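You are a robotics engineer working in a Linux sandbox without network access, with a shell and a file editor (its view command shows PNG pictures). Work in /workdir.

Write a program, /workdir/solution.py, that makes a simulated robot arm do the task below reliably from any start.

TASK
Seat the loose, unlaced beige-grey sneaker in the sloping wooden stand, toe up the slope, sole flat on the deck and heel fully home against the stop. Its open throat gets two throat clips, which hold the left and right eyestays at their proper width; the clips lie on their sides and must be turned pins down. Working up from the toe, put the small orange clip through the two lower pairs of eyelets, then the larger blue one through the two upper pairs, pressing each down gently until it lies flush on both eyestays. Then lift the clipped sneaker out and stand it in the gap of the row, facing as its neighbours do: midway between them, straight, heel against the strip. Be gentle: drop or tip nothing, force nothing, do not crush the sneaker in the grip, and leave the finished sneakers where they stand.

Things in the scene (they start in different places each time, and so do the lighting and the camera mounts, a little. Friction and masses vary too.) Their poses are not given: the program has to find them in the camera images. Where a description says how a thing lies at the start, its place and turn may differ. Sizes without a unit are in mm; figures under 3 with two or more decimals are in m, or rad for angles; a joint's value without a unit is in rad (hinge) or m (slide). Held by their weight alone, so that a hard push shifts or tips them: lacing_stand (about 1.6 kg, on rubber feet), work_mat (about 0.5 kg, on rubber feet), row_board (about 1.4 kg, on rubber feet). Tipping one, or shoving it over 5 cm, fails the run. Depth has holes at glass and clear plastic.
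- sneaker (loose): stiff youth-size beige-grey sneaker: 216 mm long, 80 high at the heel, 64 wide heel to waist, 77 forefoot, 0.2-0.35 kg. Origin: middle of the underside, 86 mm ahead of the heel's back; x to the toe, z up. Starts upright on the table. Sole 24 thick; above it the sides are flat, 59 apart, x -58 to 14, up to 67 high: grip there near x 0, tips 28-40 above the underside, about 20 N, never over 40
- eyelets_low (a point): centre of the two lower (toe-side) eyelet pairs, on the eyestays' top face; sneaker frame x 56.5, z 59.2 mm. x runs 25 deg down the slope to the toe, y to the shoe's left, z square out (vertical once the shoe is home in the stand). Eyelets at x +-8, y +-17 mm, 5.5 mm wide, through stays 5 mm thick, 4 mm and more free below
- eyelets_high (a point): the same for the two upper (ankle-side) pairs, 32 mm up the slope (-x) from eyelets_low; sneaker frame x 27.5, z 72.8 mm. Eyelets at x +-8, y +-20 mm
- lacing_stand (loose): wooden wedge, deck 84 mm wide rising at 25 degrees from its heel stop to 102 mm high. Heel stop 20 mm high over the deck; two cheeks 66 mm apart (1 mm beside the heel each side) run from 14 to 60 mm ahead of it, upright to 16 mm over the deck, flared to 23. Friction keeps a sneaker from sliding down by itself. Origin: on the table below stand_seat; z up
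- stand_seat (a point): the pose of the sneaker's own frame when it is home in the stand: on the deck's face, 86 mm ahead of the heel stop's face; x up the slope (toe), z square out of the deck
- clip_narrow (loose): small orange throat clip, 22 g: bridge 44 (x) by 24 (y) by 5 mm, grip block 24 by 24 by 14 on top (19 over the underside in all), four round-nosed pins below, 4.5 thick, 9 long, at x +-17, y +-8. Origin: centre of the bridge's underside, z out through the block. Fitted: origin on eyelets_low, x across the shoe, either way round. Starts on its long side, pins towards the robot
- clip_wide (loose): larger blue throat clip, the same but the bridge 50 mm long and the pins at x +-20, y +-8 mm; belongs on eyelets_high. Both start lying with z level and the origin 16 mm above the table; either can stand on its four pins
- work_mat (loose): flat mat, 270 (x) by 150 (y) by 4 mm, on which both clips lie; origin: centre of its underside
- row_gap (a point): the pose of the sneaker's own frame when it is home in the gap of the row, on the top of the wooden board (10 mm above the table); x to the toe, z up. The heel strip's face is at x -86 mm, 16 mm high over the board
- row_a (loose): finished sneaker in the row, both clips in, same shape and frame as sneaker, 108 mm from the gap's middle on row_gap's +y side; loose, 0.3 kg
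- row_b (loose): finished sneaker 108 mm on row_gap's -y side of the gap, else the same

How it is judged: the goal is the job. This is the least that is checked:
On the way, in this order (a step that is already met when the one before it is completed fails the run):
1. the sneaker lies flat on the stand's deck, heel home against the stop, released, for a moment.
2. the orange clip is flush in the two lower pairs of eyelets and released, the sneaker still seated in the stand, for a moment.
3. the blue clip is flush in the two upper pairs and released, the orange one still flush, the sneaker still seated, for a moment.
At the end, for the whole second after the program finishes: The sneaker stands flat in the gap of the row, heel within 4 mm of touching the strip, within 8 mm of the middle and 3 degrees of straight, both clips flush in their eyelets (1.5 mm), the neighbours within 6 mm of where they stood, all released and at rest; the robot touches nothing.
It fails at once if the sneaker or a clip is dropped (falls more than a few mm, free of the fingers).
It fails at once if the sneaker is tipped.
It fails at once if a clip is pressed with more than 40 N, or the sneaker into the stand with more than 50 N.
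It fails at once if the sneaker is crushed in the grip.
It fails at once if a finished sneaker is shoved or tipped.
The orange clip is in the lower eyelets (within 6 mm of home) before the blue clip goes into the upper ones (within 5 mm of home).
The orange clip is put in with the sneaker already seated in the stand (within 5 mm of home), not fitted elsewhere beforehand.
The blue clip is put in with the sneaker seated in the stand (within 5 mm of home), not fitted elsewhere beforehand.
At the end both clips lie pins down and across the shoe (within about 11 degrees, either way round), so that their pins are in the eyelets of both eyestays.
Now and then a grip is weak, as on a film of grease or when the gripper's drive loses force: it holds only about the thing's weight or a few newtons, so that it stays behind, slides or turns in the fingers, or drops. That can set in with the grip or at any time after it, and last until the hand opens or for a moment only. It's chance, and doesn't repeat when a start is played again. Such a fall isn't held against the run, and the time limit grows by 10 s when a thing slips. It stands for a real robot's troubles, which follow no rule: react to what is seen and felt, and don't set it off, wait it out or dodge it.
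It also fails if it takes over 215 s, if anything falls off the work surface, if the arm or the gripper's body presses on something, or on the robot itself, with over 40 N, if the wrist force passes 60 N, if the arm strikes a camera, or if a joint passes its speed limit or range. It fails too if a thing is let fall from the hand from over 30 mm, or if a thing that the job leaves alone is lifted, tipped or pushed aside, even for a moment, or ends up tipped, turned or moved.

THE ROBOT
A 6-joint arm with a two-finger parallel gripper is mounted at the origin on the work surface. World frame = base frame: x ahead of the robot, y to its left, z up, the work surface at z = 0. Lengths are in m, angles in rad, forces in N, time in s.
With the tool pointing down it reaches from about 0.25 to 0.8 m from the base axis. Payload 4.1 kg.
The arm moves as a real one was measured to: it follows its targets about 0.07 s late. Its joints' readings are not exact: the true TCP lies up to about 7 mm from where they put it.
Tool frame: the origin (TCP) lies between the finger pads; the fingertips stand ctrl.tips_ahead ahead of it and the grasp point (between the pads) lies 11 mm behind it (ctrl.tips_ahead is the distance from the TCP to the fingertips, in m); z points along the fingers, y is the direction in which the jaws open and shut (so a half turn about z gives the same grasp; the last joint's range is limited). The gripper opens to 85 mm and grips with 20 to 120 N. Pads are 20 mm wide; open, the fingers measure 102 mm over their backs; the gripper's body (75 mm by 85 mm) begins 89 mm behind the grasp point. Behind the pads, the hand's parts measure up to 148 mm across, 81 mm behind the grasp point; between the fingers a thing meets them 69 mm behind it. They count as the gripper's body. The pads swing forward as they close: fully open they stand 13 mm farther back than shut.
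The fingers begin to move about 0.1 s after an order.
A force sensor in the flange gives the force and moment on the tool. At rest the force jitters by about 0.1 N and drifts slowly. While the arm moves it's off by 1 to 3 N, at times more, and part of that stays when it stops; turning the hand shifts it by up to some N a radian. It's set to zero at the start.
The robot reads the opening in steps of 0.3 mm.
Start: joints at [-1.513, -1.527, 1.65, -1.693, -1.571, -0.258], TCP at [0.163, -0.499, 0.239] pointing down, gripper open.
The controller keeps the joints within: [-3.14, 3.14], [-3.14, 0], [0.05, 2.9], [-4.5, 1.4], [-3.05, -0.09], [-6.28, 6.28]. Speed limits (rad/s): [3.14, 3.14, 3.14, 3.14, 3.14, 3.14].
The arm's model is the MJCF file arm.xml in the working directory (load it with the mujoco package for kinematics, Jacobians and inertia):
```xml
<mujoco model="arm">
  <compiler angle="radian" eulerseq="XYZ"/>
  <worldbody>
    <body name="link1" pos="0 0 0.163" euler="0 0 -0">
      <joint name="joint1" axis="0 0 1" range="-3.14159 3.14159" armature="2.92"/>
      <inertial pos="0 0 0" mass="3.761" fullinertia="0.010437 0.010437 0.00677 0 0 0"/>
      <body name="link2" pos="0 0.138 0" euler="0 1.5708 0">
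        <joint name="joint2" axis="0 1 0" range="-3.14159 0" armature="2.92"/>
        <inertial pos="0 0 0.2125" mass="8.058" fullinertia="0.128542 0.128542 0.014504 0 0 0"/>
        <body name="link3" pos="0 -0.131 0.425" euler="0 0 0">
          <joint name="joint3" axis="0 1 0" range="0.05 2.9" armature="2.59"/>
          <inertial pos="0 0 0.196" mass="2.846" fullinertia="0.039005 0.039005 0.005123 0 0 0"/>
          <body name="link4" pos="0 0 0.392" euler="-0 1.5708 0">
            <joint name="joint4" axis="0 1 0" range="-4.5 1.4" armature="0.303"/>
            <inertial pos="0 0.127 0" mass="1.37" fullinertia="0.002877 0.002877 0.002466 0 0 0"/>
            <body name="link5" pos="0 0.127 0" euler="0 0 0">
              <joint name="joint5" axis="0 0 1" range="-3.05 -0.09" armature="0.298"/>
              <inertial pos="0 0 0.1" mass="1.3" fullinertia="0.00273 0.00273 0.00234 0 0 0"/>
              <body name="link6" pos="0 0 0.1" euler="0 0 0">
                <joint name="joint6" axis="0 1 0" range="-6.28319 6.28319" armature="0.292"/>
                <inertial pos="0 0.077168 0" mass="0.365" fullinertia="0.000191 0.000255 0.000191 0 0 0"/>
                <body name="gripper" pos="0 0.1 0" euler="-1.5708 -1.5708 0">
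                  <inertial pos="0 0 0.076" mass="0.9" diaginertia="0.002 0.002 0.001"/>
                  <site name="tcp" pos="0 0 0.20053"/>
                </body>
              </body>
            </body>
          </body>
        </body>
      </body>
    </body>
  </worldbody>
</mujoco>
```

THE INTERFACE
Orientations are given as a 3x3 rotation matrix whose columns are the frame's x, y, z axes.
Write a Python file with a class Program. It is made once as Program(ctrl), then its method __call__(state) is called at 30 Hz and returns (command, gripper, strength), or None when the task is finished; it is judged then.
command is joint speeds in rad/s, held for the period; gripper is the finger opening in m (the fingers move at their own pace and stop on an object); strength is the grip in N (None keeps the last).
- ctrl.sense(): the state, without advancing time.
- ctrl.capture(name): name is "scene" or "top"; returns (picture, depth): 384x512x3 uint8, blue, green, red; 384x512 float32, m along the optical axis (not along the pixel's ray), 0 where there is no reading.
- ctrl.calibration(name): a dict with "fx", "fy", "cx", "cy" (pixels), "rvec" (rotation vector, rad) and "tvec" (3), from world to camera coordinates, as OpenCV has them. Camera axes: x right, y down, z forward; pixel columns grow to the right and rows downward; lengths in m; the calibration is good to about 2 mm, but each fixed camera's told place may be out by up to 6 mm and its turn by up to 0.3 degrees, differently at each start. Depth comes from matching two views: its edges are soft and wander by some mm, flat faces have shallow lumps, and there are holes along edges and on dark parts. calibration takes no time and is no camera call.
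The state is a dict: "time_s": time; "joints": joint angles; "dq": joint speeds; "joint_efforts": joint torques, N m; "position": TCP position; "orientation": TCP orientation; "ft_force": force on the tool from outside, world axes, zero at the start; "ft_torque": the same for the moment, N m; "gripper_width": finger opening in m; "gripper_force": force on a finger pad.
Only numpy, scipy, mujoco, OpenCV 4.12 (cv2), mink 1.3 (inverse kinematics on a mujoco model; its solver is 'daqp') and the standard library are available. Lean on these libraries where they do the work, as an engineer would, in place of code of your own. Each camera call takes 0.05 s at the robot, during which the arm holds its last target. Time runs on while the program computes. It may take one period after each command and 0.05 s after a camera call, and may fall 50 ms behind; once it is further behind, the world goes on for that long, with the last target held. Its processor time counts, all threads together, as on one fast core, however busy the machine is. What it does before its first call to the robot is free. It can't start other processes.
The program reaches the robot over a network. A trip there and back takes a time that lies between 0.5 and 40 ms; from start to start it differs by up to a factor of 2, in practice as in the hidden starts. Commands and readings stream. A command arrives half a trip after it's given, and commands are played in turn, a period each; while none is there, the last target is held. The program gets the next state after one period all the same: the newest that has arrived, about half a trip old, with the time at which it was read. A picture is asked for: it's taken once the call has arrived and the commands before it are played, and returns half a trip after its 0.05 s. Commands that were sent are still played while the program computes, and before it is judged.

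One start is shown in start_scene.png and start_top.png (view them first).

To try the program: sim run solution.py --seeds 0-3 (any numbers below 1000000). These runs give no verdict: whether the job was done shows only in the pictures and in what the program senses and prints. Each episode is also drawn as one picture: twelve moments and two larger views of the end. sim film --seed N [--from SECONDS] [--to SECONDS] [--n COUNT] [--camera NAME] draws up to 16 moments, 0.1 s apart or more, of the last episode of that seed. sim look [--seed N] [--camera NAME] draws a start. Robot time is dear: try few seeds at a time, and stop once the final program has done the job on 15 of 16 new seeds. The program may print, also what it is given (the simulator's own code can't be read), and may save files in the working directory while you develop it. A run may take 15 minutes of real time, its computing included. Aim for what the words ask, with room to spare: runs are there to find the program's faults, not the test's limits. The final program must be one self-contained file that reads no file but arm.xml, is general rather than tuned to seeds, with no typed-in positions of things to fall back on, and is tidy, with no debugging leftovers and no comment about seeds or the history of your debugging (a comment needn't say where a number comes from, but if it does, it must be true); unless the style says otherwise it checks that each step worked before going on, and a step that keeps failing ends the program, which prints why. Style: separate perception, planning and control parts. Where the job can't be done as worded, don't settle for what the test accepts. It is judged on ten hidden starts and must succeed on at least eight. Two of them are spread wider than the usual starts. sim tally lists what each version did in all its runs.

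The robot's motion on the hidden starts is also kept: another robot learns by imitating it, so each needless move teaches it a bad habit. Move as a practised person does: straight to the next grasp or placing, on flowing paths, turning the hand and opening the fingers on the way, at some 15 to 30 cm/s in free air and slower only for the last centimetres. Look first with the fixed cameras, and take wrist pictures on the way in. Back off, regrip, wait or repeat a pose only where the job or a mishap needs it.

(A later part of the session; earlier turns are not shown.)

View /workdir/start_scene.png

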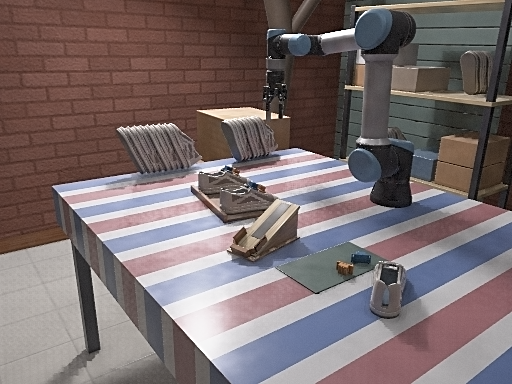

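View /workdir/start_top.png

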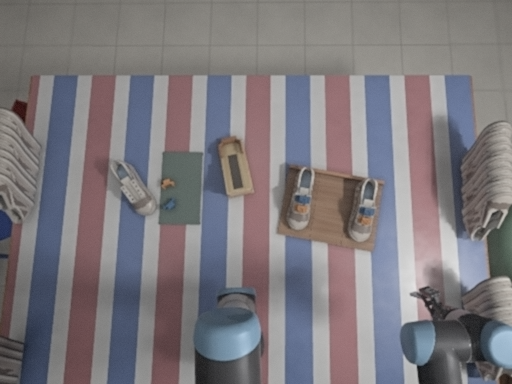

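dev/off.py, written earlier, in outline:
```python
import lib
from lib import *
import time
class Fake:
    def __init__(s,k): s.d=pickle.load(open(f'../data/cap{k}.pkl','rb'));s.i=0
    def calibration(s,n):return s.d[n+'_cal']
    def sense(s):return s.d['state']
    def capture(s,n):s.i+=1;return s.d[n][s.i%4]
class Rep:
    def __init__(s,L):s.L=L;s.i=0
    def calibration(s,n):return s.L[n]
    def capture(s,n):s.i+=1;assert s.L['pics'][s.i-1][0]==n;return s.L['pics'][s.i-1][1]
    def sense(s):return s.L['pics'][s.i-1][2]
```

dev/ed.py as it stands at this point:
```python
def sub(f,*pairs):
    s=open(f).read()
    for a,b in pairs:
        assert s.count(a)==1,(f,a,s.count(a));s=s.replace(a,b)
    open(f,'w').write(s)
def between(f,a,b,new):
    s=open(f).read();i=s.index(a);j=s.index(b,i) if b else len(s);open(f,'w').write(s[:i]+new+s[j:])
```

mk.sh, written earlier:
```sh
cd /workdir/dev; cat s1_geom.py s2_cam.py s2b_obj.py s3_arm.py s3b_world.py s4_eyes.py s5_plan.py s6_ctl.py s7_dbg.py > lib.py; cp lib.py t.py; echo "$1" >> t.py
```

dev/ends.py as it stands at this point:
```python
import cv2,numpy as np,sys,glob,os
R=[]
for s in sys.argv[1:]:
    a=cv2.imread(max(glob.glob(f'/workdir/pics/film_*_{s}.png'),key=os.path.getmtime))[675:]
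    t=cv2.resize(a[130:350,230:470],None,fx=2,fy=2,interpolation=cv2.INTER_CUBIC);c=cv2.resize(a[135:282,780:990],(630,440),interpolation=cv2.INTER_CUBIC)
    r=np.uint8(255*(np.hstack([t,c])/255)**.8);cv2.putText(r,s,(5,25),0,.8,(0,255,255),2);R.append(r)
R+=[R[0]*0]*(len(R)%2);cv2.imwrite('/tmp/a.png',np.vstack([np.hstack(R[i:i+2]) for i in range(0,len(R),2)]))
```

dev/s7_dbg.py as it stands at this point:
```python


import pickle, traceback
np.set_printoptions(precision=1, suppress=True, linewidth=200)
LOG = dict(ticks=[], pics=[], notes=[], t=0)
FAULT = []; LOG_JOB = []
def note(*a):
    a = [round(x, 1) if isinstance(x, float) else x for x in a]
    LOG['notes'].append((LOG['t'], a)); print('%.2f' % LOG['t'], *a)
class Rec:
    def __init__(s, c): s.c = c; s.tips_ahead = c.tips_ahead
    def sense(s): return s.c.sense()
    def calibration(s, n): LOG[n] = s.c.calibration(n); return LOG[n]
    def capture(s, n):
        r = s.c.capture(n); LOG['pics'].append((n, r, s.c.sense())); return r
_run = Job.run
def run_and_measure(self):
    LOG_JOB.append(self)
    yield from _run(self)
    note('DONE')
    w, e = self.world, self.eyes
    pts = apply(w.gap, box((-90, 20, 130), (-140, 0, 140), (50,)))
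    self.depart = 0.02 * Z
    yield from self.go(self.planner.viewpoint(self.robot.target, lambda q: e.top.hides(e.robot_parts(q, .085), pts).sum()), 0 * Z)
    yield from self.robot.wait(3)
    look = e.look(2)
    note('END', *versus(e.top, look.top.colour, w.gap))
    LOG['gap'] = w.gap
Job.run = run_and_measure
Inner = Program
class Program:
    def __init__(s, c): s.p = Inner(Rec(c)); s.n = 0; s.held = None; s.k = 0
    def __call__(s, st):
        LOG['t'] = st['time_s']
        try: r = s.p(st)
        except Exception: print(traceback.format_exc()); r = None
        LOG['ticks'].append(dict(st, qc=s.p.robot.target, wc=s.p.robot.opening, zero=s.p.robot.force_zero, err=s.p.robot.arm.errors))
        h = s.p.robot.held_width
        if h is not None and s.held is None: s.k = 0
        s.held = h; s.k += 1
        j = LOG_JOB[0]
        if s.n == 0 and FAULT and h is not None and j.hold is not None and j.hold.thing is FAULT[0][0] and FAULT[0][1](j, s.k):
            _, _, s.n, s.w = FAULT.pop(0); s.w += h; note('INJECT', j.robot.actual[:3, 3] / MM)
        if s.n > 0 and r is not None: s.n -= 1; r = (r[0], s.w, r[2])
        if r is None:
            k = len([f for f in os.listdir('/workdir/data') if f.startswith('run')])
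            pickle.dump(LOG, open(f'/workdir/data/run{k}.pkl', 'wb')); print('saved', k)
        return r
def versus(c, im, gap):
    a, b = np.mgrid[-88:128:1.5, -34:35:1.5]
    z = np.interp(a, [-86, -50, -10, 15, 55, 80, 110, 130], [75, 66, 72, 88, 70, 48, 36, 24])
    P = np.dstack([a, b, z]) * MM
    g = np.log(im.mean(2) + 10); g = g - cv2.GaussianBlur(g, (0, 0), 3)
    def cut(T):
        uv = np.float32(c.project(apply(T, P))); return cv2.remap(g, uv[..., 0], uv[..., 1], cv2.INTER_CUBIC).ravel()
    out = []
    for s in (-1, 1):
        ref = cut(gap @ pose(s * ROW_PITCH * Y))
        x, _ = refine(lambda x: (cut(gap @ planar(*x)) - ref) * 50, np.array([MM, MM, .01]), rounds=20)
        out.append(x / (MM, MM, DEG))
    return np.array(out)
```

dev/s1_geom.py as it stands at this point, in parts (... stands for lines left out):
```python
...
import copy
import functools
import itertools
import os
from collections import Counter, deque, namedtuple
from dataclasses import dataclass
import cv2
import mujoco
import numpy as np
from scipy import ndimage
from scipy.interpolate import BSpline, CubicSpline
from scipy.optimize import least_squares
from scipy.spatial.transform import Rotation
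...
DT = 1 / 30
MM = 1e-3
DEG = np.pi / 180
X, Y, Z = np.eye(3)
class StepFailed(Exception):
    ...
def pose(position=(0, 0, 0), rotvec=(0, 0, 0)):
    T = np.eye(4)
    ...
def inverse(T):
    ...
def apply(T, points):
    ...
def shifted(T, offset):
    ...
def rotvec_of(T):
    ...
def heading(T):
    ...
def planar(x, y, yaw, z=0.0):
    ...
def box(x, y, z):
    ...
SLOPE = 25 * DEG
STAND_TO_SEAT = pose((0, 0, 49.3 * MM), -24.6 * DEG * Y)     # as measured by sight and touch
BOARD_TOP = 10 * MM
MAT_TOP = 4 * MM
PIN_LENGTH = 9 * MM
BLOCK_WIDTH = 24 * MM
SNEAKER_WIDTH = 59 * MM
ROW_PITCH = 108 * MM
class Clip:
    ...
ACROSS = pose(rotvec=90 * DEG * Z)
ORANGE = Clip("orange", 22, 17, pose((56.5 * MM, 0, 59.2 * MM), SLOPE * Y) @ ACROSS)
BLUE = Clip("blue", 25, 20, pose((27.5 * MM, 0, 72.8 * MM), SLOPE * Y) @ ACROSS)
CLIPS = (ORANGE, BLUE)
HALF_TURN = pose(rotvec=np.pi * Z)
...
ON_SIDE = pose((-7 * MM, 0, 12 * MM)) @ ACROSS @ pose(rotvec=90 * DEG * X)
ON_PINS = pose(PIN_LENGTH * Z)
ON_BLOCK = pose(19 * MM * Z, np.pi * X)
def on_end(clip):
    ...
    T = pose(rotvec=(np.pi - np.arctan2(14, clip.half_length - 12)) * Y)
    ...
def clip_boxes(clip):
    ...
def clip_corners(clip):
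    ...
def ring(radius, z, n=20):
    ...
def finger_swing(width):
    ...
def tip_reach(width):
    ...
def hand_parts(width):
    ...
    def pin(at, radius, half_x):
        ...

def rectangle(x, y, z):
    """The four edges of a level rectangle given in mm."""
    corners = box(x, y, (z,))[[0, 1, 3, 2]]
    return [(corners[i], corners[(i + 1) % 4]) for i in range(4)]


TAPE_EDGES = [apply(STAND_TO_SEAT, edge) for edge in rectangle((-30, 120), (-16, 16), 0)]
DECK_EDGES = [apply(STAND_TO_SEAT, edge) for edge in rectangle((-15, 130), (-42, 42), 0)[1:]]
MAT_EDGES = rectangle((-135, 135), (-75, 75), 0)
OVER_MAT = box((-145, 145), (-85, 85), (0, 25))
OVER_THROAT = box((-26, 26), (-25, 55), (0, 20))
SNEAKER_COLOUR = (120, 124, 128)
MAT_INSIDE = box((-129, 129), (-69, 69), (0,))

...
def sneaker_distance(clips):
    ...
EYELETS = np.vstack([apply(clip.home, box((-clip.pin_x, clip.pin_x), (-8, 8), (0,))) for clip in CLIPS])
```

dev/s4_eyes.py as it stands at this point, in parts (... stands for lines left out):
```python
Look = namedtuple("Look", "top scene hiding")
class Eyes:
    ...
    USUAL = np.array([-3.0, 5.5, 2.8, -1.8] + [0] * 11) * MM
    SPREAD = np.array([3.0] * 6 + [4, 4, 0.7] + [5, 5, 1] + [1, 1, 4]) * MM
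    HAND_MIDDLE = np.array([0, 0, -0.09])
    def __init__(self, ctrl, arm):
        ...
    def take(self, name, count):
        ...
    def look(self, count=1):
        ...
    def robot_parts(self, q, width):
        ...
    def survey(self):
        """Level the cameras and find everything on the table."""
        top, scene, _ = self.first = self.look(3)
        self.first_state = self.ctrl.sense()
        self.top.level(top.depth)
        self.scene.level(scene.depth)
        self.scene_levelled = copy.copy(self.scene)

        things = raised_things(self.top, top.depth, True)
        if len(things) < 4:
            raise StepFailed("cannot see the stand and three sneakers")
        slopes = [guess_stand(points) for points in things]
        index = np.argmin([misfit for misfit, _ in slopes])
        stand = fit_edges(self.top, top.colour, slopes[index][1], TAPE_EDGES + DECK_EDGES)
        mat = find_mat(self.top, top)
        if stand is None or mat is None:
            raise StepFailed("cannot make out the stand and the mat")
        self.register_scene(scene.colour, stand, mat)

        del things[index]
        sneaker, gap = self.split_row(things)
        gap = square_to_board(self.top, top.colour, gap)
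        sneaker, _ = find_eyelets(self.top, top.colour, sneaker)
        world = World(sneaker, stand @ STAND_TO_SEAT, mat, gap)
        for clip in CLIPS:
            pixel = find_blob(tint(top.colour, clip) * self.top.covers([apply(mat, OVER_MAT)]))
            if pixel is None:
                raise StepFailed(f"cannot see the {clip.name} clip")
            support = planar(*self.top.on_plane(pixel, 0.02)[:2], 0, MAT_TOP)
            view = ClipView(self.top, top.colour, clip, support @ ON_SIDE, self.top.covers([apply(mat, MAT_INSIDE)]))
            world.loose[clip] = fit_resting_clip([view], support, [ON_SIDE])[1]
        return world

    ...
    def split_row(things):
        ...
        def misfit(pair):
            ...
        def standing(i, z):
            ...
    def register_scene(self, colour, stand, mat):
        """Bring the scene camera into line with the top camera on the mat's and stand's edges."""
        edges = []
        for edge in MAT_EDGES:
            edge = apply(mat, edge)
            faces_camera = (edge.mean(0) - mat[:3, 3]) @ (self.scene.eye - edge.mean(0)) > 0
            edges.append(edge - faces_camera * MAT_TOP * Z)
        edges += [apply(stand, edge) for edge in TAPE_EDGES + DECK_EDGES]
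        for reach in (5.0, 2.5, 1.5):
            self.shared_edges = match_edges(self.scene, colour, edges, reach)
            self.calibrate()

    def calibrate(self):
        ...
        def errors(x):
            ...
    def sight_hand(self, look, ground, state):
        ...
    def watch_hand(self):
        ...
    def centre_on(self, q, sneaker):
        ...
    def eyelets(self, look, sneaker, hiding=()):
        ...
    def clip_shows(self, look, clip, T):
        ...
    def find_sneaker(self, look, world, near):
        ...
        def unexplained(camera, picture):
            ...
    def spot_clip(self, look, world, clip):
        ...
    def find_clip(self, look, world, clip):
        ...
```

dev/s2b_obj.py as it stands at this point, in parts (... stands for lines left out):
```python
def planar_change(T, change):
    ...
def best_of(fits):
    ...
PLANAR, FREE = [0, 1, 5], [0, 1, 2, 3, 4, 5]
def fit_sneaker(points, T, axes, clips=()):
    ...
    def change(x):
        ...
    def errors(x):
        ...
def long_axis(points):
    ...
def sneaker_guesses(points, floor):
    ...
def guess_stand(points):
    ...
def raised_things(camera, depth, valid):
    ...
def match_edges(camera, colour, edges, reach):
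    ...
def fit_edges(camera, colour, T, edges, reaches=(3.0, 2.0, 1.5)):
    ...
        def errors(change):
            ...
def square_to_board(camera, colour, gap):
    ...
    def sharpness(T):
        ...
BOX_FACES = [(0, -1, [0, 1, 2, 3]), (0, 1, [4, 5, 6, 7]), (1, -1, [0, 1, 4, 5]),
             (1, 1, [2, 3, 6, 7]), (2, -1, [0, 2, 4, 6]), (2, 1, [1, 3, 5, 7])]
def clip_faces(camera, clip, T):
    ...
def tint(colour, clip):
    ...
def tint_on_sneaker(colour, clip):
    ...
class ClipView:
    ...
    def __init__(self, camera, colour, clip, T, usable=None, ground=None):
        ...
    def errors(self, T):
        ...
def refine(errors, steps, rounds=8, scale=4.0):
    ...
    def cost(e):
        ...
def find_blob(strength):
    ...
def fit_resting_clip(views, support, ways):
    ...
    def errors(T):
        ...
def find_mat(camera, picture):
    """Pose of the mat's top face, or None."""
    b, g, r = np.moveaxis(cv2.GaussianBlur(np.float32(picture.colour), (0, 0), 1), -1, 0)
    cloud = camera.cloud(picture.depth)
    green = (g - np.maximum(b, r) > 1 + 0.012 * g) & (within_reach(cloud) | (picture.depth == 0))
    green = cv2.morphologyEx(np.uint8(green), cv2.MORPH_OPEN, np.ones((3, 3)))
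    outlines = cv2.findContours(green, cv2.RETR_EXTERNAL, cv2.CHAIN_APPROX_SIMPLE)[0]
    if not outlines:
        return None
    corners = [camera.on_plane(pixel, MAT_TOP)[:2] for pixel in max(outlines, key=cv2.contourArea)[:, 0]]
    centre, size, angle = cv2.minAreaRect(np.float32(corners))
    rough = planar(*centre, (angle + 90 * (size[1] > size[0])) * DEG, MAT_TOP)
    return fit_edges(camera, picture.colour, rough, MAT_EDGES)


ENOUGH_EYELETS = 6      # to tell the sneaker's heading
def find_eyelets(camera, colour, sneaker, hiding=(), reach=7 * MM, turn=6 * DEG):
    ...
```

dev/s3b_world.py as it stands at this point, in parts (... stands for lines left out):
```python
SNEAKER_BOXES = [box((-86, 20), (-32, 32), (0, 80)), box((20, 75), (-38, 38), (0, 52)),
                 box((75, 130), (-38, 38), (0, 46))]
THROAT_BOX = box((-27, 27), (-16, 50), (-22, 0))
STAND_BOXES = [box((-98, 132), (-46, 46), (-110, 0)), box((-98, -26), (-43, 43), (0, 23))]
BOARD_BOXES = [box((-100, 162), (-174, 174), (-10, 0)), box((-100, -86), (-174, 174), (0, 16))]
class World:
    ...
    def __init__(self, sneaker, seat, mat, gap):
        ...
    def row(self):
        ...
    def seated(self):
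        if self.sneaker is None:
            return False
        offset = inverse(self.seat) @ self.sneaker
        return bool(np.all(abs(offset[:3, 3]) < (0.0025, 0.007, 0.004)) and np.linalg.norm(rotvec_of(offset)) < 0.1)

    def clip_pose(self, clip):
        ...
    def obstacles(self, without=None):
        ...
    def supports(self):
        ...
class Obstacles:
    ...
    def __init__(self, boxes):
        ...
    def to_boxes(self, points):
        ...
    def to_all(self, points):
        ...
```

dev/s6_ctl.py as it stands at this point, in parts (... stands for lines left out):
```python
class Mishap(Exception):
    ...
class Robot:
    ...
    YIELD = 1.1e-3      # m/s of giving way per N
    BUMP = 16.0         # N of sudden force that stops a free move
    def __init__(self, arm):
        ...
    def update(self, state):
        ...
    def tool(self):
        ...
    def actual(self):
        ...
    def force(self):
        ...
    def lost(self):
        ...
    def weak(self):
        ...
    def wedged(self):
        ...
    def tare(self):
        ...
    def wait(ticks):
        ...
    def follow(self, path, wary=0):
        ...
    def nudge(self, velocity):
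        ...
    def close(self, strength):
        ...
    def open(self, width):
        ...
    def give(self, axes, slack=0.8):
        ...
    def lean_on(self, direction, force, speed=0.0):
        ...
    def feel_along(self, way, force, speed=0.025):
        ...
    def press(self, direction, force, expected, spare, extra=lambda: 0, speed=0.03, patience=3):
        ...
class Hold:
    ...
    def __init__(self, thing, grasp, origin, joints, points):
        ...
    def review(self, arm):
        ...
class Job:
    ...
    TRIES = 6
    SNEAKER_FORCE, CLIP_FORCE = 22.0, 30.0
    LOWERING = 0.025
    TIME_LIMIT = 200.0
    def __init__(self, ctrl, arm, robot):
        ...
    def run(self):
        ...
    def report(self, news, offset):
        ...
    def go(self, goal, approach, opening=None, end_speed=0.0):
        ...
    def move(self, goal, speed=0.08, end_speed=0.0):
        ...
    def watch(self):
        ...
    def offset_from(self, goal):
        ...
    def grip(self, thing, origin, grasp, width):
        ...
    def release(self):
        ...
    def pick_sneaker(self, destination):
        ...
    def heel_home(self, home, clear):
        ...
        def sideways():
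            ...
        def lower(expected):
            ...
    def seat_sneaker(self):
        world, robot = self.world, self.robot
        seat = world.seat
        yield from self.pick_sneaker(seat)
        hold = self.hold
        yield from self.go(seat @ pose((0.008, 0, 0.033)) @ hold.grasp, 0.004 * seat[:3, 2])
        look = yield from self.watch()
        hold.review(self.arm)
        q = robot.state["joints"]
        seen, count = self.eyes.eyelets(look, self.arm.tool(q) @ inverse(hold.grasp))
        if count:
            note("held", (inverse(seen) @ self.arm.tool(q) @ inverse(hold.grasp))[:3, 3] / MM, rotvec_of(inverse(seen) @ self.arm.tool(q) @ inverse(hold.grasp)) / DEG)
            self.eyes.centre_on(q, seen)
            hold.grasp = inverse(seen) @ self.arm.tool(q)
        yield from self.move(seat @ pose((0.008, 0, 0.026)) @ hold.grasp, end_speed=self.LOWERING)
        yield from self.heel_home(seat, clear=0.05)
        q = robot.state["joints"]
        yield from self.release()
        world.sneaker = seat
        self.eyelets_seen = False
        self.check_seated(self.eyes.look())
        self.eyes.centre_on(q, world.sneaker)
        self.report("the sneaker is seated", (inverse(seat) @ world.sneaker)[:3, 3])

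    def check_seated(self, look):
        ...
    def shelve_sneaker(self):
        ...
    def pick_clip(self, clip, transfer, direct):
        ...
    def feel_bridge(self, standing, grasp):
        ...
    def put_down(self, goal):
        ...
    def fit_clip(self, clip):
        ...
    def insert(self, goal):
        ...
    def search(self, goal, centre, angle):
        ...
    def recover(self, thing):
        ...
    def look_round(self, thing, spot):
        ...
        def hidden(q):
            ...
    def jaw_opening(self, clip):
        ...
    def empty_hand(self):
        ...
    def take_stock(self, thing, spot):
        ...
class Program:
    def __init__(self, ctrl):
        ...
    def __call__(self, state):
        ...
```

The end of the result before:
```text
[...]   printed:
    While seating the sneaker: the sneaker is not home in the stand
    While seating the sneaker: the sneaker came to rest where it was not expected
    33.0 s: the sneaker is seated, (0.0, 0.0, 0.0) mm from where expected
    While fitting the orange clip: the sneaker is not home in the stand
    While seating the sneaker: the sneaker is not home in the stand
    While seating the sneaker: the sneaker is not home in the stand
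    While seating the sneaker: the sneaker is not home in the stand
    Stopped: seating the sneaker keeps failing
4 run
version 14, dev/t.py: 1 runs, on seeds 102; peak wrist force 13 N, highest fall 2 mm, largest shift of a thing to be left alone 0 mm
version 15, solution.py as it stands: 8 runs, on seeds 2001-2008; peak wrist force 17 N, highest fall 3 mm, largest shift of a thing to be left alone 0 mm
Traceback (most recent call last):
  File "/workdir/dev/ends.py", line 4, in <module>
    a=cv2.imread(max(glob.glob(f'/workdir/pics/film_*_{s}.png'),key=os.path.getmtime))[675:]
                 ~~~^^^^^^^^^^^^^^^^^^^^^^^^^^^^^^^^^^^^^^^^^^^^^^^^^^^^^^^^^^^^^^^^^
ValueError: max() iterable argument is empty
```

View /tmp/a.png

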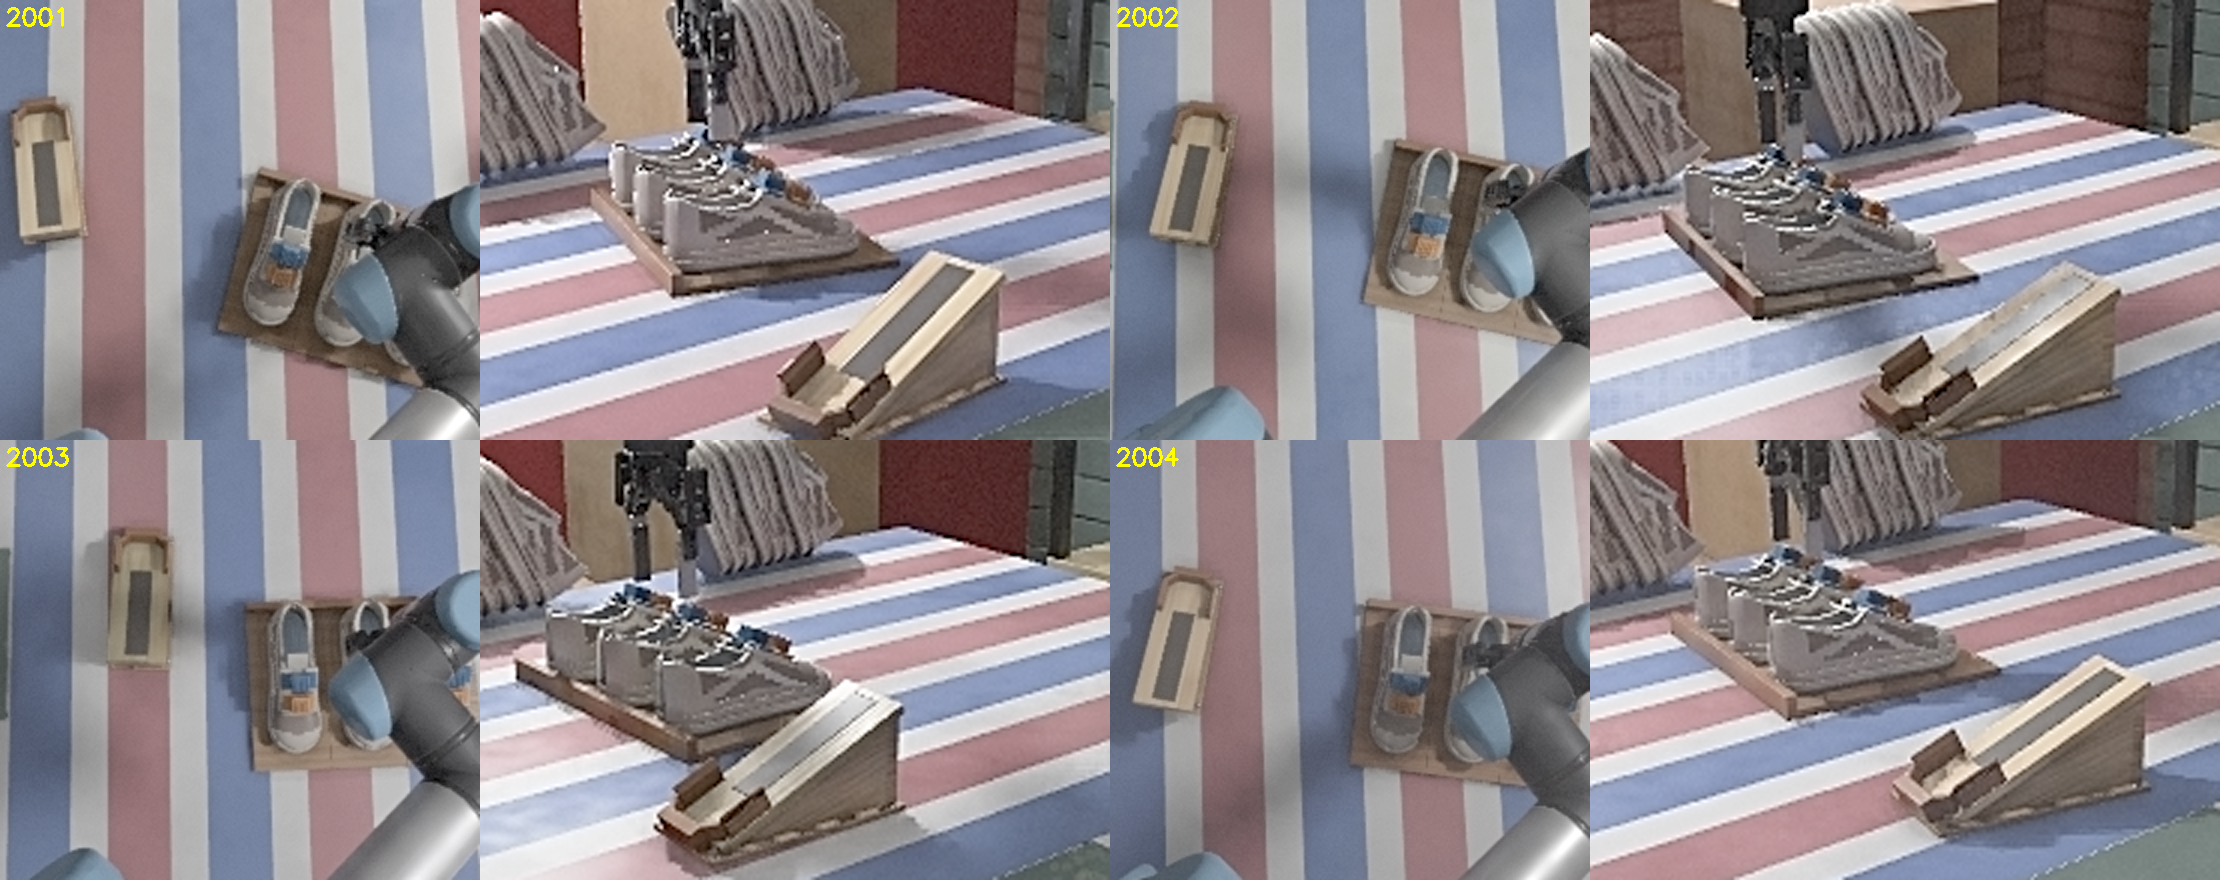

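```bash
cd /workdir; cat dev/cap.py; ls pics | tail -5; ls data | wc -l
```

```text
import numpy as np, pickle, os, time
class Program:
    def __init__(s, ctrl):
        s.c=ctrl
    def __call__(s, st):
        c=s.c
        d={'state':st,'tips':c.tips_ahead}
        for n in('scene','top'):
            d[n]=[c.capture(n) for _ in range(4)]
            d[n+'_cal']=c.calibration(n)
        k=len([f for f in os.listdir('/workdir/data') if f.startswith('cap')])
        pickle.dump(d,open(f'/workdir/data/cap{k}.pkl','wb'))
        print(k,d['scene_cal'],d['top_cal'],st,c.tips_ahead,[a for a in dir(c) if a[0]!='_'])
        return None
film_72_2005.png
film_72_2007.png
film_72_2008.png
look_2.png
part_0_13.png
64
```

```bash
cd /workdir; sed -i "s/        print(k,d\['scene_cal'\].*/        print('cap',k)/" dev/cap.py; sim run dev/cap.py --seeds 2006 | grep -a "cap "; sim run dev/cap.py --seeds 2008 | grep "cap ";  sim run dev/cap.py --seeds 2007 | grep "cap "; for s in 3000-3009 3010-3019 3020-3029; do sim run dev/cap.py --seeds $s | grep "cap " | tr -d '\n'; done; cd dev; cat > sv.py <<'E'
from off import *
import sys,glob
lib.note=lambda *a:0
tiles=[]
for k in range(len(glob.glob('../data/cap*'))):
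    f=Fake(k);e=Eyes(f,Arm())
    try:w=e.survey()
    except StepFailed as x:print(k,x)
    if k in(40,41,42):
        top=e.first.top;th=raised_things(e.top,top.depth,True);sl=[guess_stand(p) for p in th];g=best_of(sl)[1];T=fit_edges(e.top,top.colour,g,TAPE_EDGES+DECK_EDGES);m=find_mat(e.top,top)
        print(k,[round(s[0]*1000,1) for s in sl],None if T is None else rel6(g,T),m is None)
        tiles.append(cv2.resize(np.uint8(top.colour[60:260,120:320]),None,fx=3.5,fy=3.5,interpolation=cv2.INTER_CUBIC))
        for S,c in((g,(0,0,255)),(T,(0,255,0))):
            if S is not None:
                for ed in TAPE_EDGES+DECK_EDGES:
                    for p in (e.top.project(apply(S,np.linspace(*ed,12)))-(120,60)+.5)*3.5-.5:cv2.circle(tiles[-1],tuple(np.int32(p.round())),1,c)
cv2.imwrite('/tmp/a.png',np.hstack(tiles))
E
python sv.py
```

View /tmp/a.png

```text
    cap 40
    cap 41
    cap 42
    cap 45    cap 46    cap 43    cap 44    cap 49    cap 48    cap 50    cap 47    cap 51    cap 52    cap 54    cap 55    cap 56    cap 53    cap 59    cap 57    cap 58    cap 60    cap 62    cap 61    cap 65    cap 66    cap 63    cap 64    cap 67    cap 69    cap 68    cap 70    cap 71    cap 7240 cannot make out the stand and the mat
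40 [np.float64(4.4), np.float64(23.3), np.float64(27.6), np.float64(27.8)] [-3.6 -2.4  0.   0.   0.   0.9] True
41 [np.float64(27.0), np.float64(4.7), np.float64(27.0), np.float64(22.4)] [-3.6 -4.4  0.   0.   0.   0.6] False
42 [np.float64(29.5), np.float64(2.9), np.float64(25.9), np.float64(23.9)] [-0.3 -1.2  0.   0.   0.  -0.1] False
62 cannot make out the stand and the mat
```

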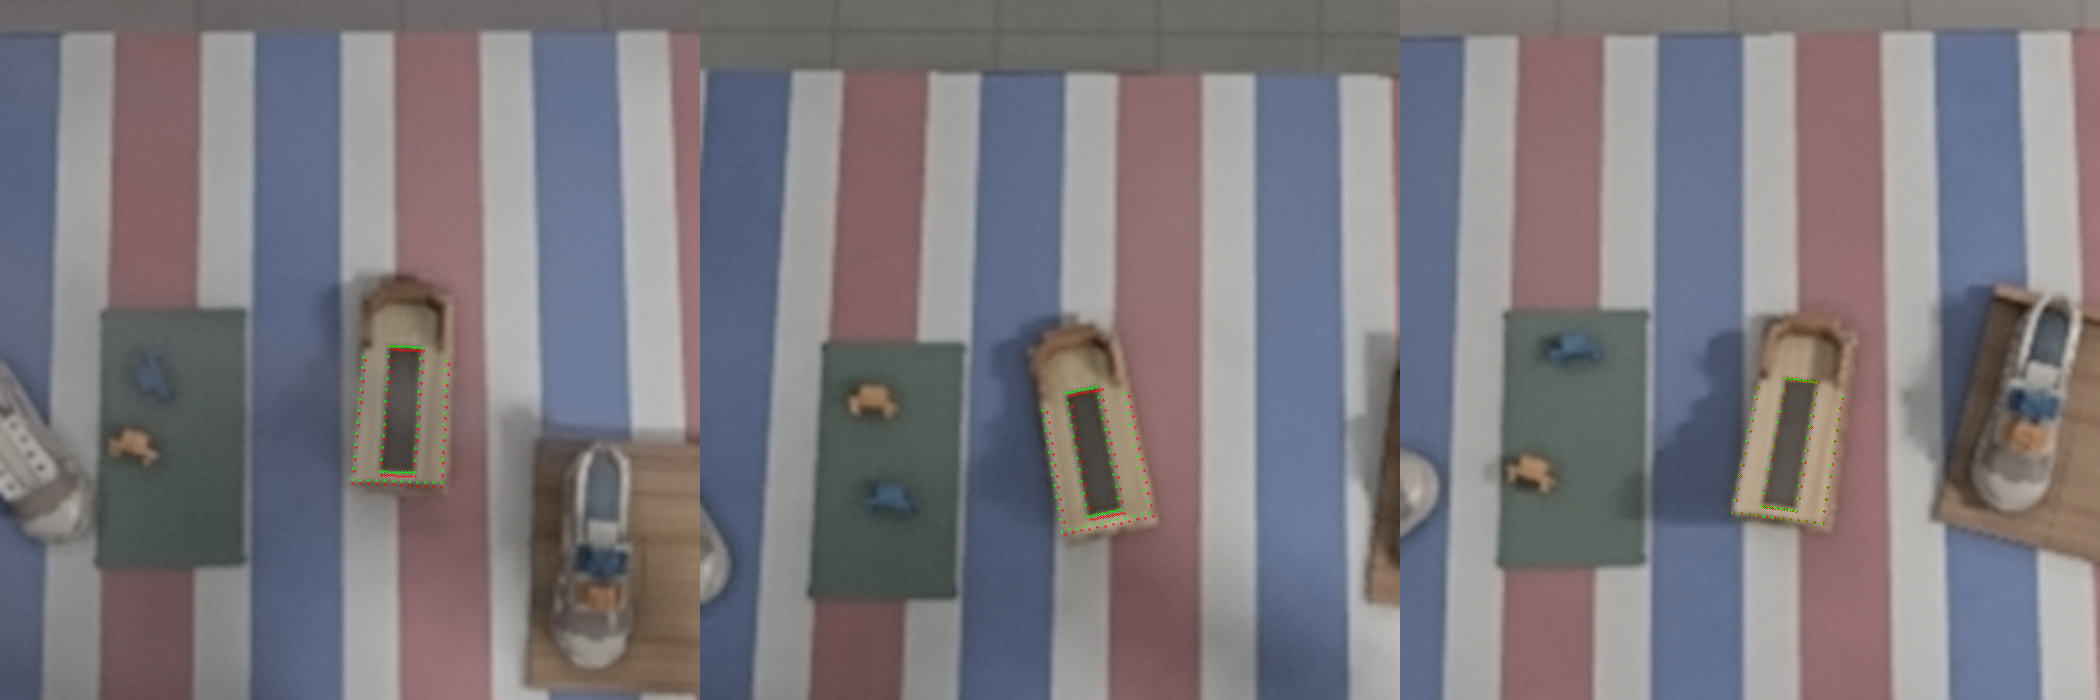

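```bash
cd /workdir/dev; cat > mt.py <<'E'
from off import *
tiles=[]
for k in(40,62,1,41):
    f=Fake(k);e=Eyes(f,Arm());p=e.take('top',3);e.top.level(p.depth)
    b,g,r=np.moveaxis(cv2.GaussianBlur(np.float32(p.colour),(0,0),1),-1,0);s=g-np.maximum(b,r)
    print(k,find_mat(e.top,p) is None)
    tiles.append(np.vstack([p.colour,np.dstack([(s-1-.012*g>0)*120,s*20,0*s])]))
cv2.imwrite('/tmp/a.png',np.hstack(tiles).clip(0,255))
E
python mt.py; sed -i 's/^Job.run = run_and_measure/Job.run = run_and_measure/' s7_dbg.py; sh mk.sh 'Job.TRIES = 2'; cd ..; sim run dev/t.py --seeds 2008
```

View /tmp/a.png

```text
40 True
62 True
1 False
41 False
seed 2008: ran (26.76 s, 0.68 s of it while the program computed)
  peaks (forces smoothed over 0.04 s; joint_speed as a share of its limit): {'wrist_N': 8.21, 'joint_speed': 0.53}
  printed:
    0.00   clipfit [31, 412]
    0.00   clipfit [15, 196]
    5.43 width 57.9 27.0
    7.93   calib ts
    7.93   inhand [ 2.3 -1.4  0.1]
    8.33 down [ 8.  -0.  25.7]
    9.47 deck [ 7.8 -0.7  2.7] [ 2.   2.4 10.1]
    10.63 stop [-4.4 -1.   3.1] [-5.1 -0.5  7.2]
    10.83 release [-4.3 -0.9  3.1] [-2.3 -0.3  3.8]
    11.10 seated [-4.5  0.5  2.1] [0. 0. 0.] 4
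    While seating the sneaker: the sneaker is not home in the stand
    11.10 recover
    13.57   sneaker 2.7 [576.6  21.9  48.4] [ -36.2   -6.5 -164.5] [0.4 0.1 0.9]
    13.57   flat 2.7 [-21.   2.   0.] -0.3
    16.23 width 58.2 25.1
    17.19   calib tss
    17.62 down [ 8.  -0.1 25.2]
    18.69 deck [ 7.9 -0.4  1.9] [2.2 2.5 7.7]
    19.96 stop [-5.2 -0.6  2.2] [-4.8 -0.3  5.6]
    20.16 release [-5.1 -0.5  2.1] [-2.3 -0.2  4.2]
    20.43 seated [0. 0. 0.] [0. 0. 0.] 0
    20.4 s: the sneaker is seated, (0.0, 0.0, 0.0) mm from where expected
    20.43 plan 50 [-0.6  0.1 -0.8] [-0.7 -0.2 -0.6]
    22.62   calib tssts
    22.62 seated [-4.9 -0.   2.3] [0. 0. 0.] 4
    While fitting the orange clip: the sneaker is not home in the stand
    22.62 recover
    25.12   sneaker 2.7 [576.5  22.6  47.8] [ -37.2   -6.4 -163.9] [0.4 0.1 0.9]
    25.12   flat 2.7 [-21.3   1.3   0. ] 0.0
    Stopped: seating the sneaker keeps failing
    saved 19
seed 2008 drawn, picture: /workdir/pics/film_106_2008.png
1 run
[ WARN:0@0.827] global loadsave.cpp:1063 imwrite_ Unsupported depth image for selected encoder is fallbacked to CV_8U.
```

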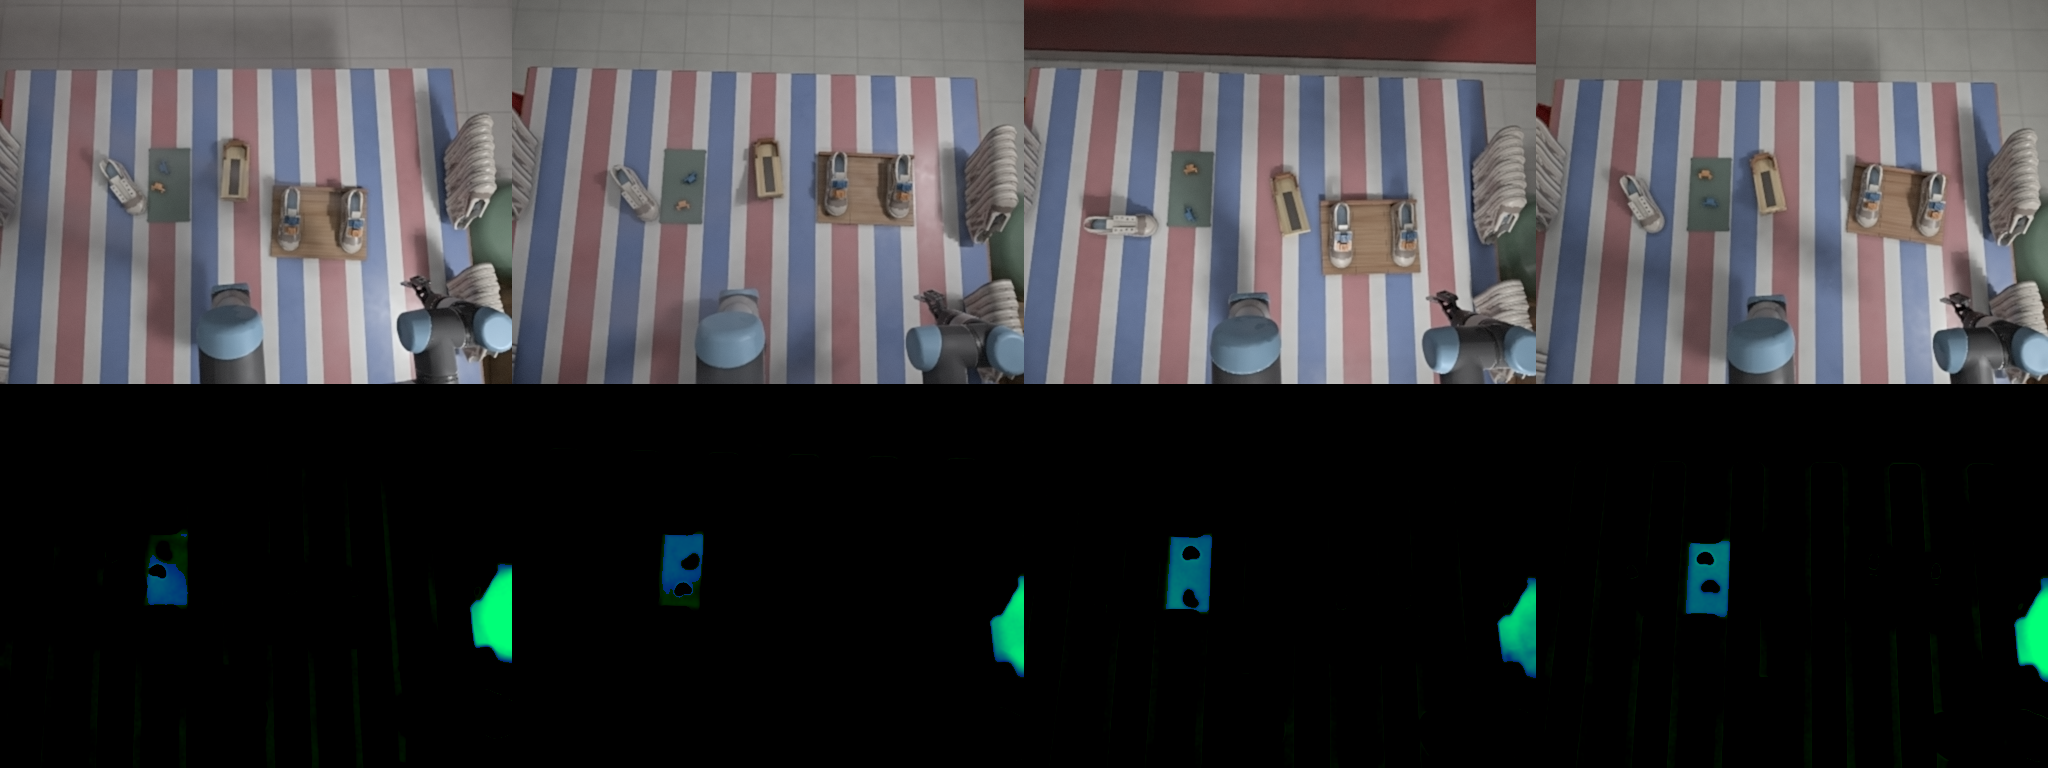

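```bash
cd /workdir/dev; cat > sd.py <<'E'
from off import *
D=[]
for k in list(range(73))+[-1]:
    f=Fake(k) if k>=0 else Rep(pickle.load(open('../data/run19.pkl','rb')));e=Eyes(f,Arm());p=e.take('top',3);e.top.level(p.depth);D.append((e.top,p))
pickle.dump(D,open('/tmp/D.pkl','wb'))
rows=[]
for k,(c,p) in enumerate(D):
    g=best_of([guess_stand(q) for q in raised_things(c,p.depth,True)])[1];T=fit_edges(c,p.colour,g,TAPE_EDGES+DECK_EDGES);S=T@STAND_TO_SEAT
    a,b=np.mgrid[-.11:.15:.0002,-.01:.011:.002];uv=np.float32(c.project(apply(S,np.dstack([a,b,0*a]))));t=cv2.remap(p.colour,uv[...,0],uv[...,1],cv2.INTER_CUBIC).mean(1);t=np.repeat(t[None]*1.2,14,0)
    for x in(-30,120,130):t[:4,(x+110)*5]=(0,0,255)
    t=np.uint8(np.hstack([t,np.zeros((14,300,3))]).clip(0,255));cv2.putText(t,'%d '%k+str(rel6(g,T)[[0,1,5]]),(1310,11),0,.4,(255,255,255));rows.append(t)
cv2.imwrite('/tmp/a.png',np.vstack(rows))
E
python sd.py
```

View /tmp/a.png

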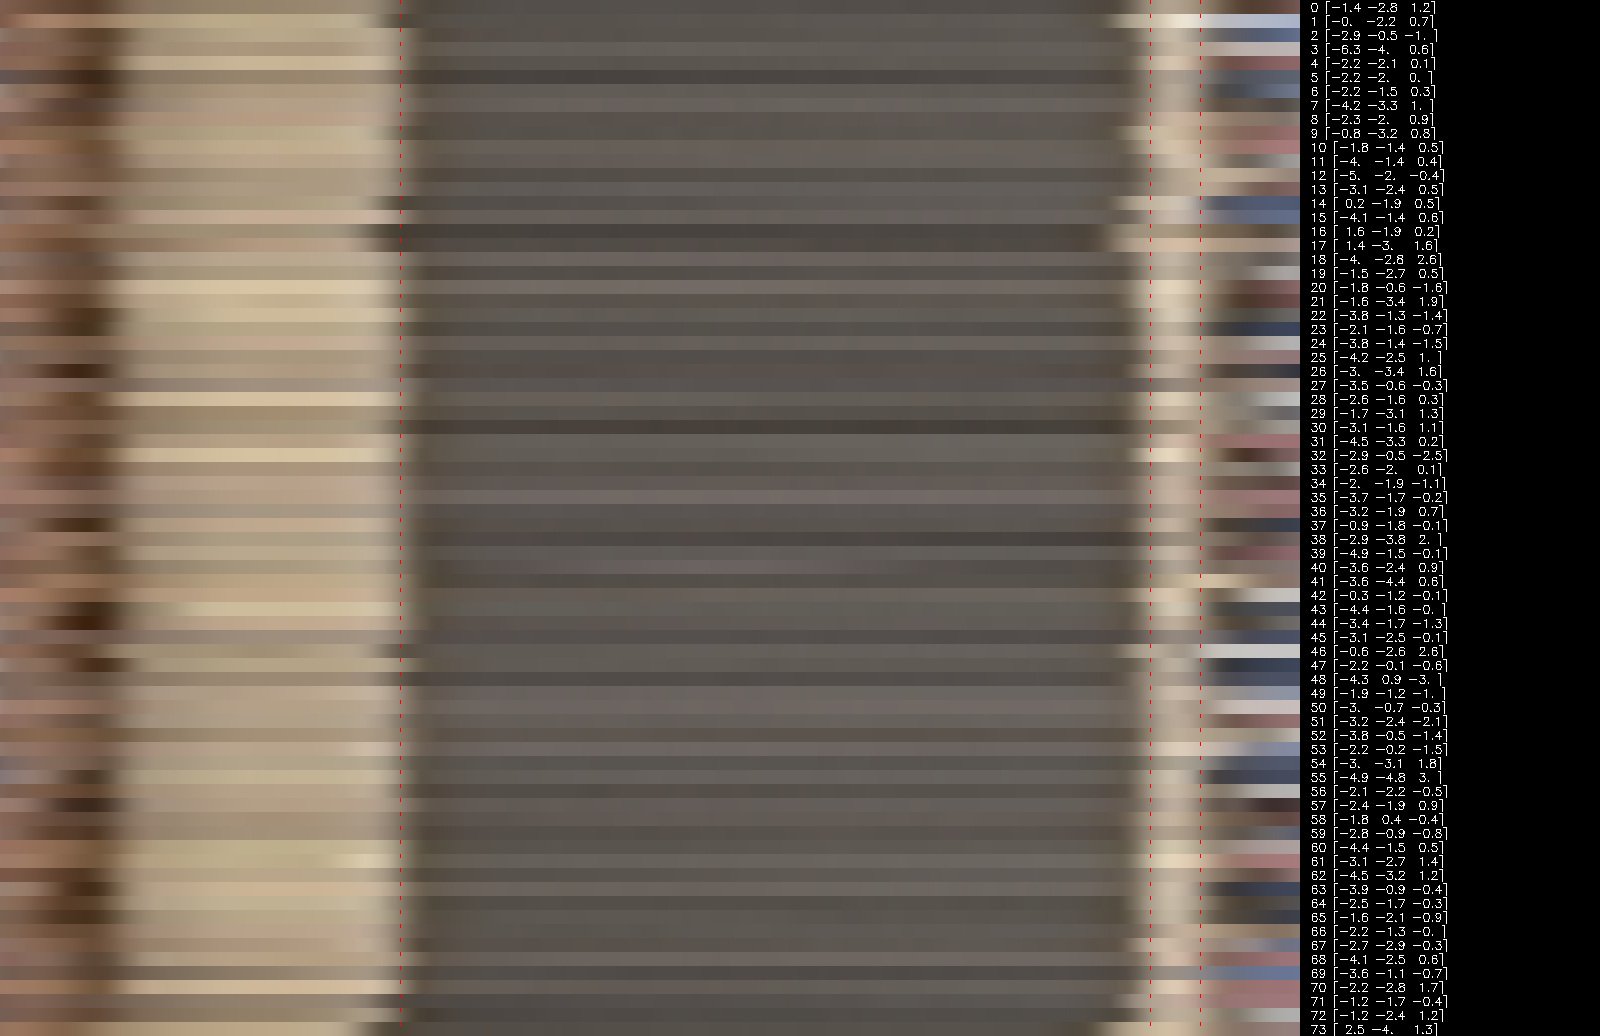

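```bash
cd /workdir/dev; python - <<'E'
from ed import *
sub('s1_geom.py',("rectangle((-30, 120), (-16, 16), 0)]","rectangle((-30, 118.5), (-16, 16), 0)]"),
('''DECK_EDGES = [apply(STAND_TO_SEAT, edge) for edge in rectangle((-15, 130), (-42, 42), 0)[1:]]''',
'''DECK_SIDES = [apply(STAND_TO_SEAT, edge) for edge in rectangle((-15, 130), (-42, 42), 0)[1::2]]
STAND_EDGES = TAPE_EDGES + DECK_SIDES'''))
s=open('s4_eyes.py').read().replace("TAPE_EDGES + DECK_EDGES","STAND_EDGES");open('s4_eyes.py','w').write(s)
sub('s2b_obj.py',("- 0.113)","- 0.115)"),
('''    green = (g - np.maximum(b, r) > 1 + 0.012 * g) & (within_reach(cloud) | (picture.depth == 0))
    green = cv2.morphologyEx(np.uint8(green), cv2.MORPH_OPEN, np.ones((3, 3)))
''','''    on_table = cv2.blur(np.float32(within_reach(cloud) & (abs(cloud[..., 2]) < 0.04)), (15, 15)) > 0.5
    greenness = np.minimum(g - r, 2 * g - b - r) / (g + 10) * on_table
    green = greenness > 0.4 * cv2.blur(greenness, (15, 15)).max()
    green = cv2.morphologyEx(np.uint8(green), cv2.MORPH_OPEN, np.ones((7, 7)))
'''))
sub('s3b_world.py',('''        return bool(np.all(abs(offset[:3, 3]) < (0.0025, 0.007, 0.004)) and np.linalg.norm(rotvec_of(offset)) < 0.1)''',
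'''        x, y, z = offset[:3, 3] / MM
        return bool(-8 < x < 2.5 and abs(y) < 7 and abs(z) < 4.5 and np.linalg.norm(rotvec_of(offset)) < 0.1)'''))
sub('s6_ctl.py',('''        q = robot.state["joints"]
        yield from self.release()
''','''        q = robot.state["joints"]
        # If the stop is felt farther up the slope than it was seen, touch is believed.
        world.seat = seat @ pose(np.clip(self.offset_from(seat)[0] - 0.001, 0, 0.003) * X)
        yield from self.release()
'''))
E
sh mk.sh; sed -i 's/TAPE_EDGES+DECK_EDGES/STAND_EDGES/; s/(-30,120,130)/(-30,118,130)/' sd.py sv.py; python sd.py; cat > mt2.py <<'E'
from off import *
O=[]
for k,(c,p) in enumerate(pickle.load(open('/tmp/D.pkl','rb'))):
    old=lib.fit_edges;R=[]
    lib.fit_edges=lambda *a:(R.append(a[2]),old(*a))[1]
    m=find_mat(c,p);lib.fit_edges=old
    b,g,r=np.moveaxis(cv2.GaussianBlur(np.float32(p.colour),(0,0),1),-1,0);s=np.minimum(g-r,2*g-b-r)/(g+10)
    if m is None:print(k,'none');continue
    ins=c.covers([apply(m,MAT_INSIDE)]);tab=within_reach(c.cloud(p.depth))&~c.covers([apply(m,OVER_MAT)])&(abs(c.cloud(p.depth)[...,2])<.02)
    O.append([*rel6(m,R[0])[[0,1,5]],np.percentile(s[ins],25)*100,cv2.blur(s*ins,(15,15)).max()*40,np.percentile(s[tab],97)*100])
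O=np.array(O);print(O.min(0),O.max(0));print(np.sort(O[:,3]/O[:,4])[:5],np.sort(O[:,5]/O[:,4])[-5:])
E
python mt2.py
```

View /tmp/a.png

```text
[-3.1 -1.  -0.6  5.2  2.9 -1.3] [ 3.5  1.6  1.4 10.3  4.7  0.9]
[1.3 1.6 1.7 1.7 1.8] [0.2 0.2 0.2 0.2 0.2]
```

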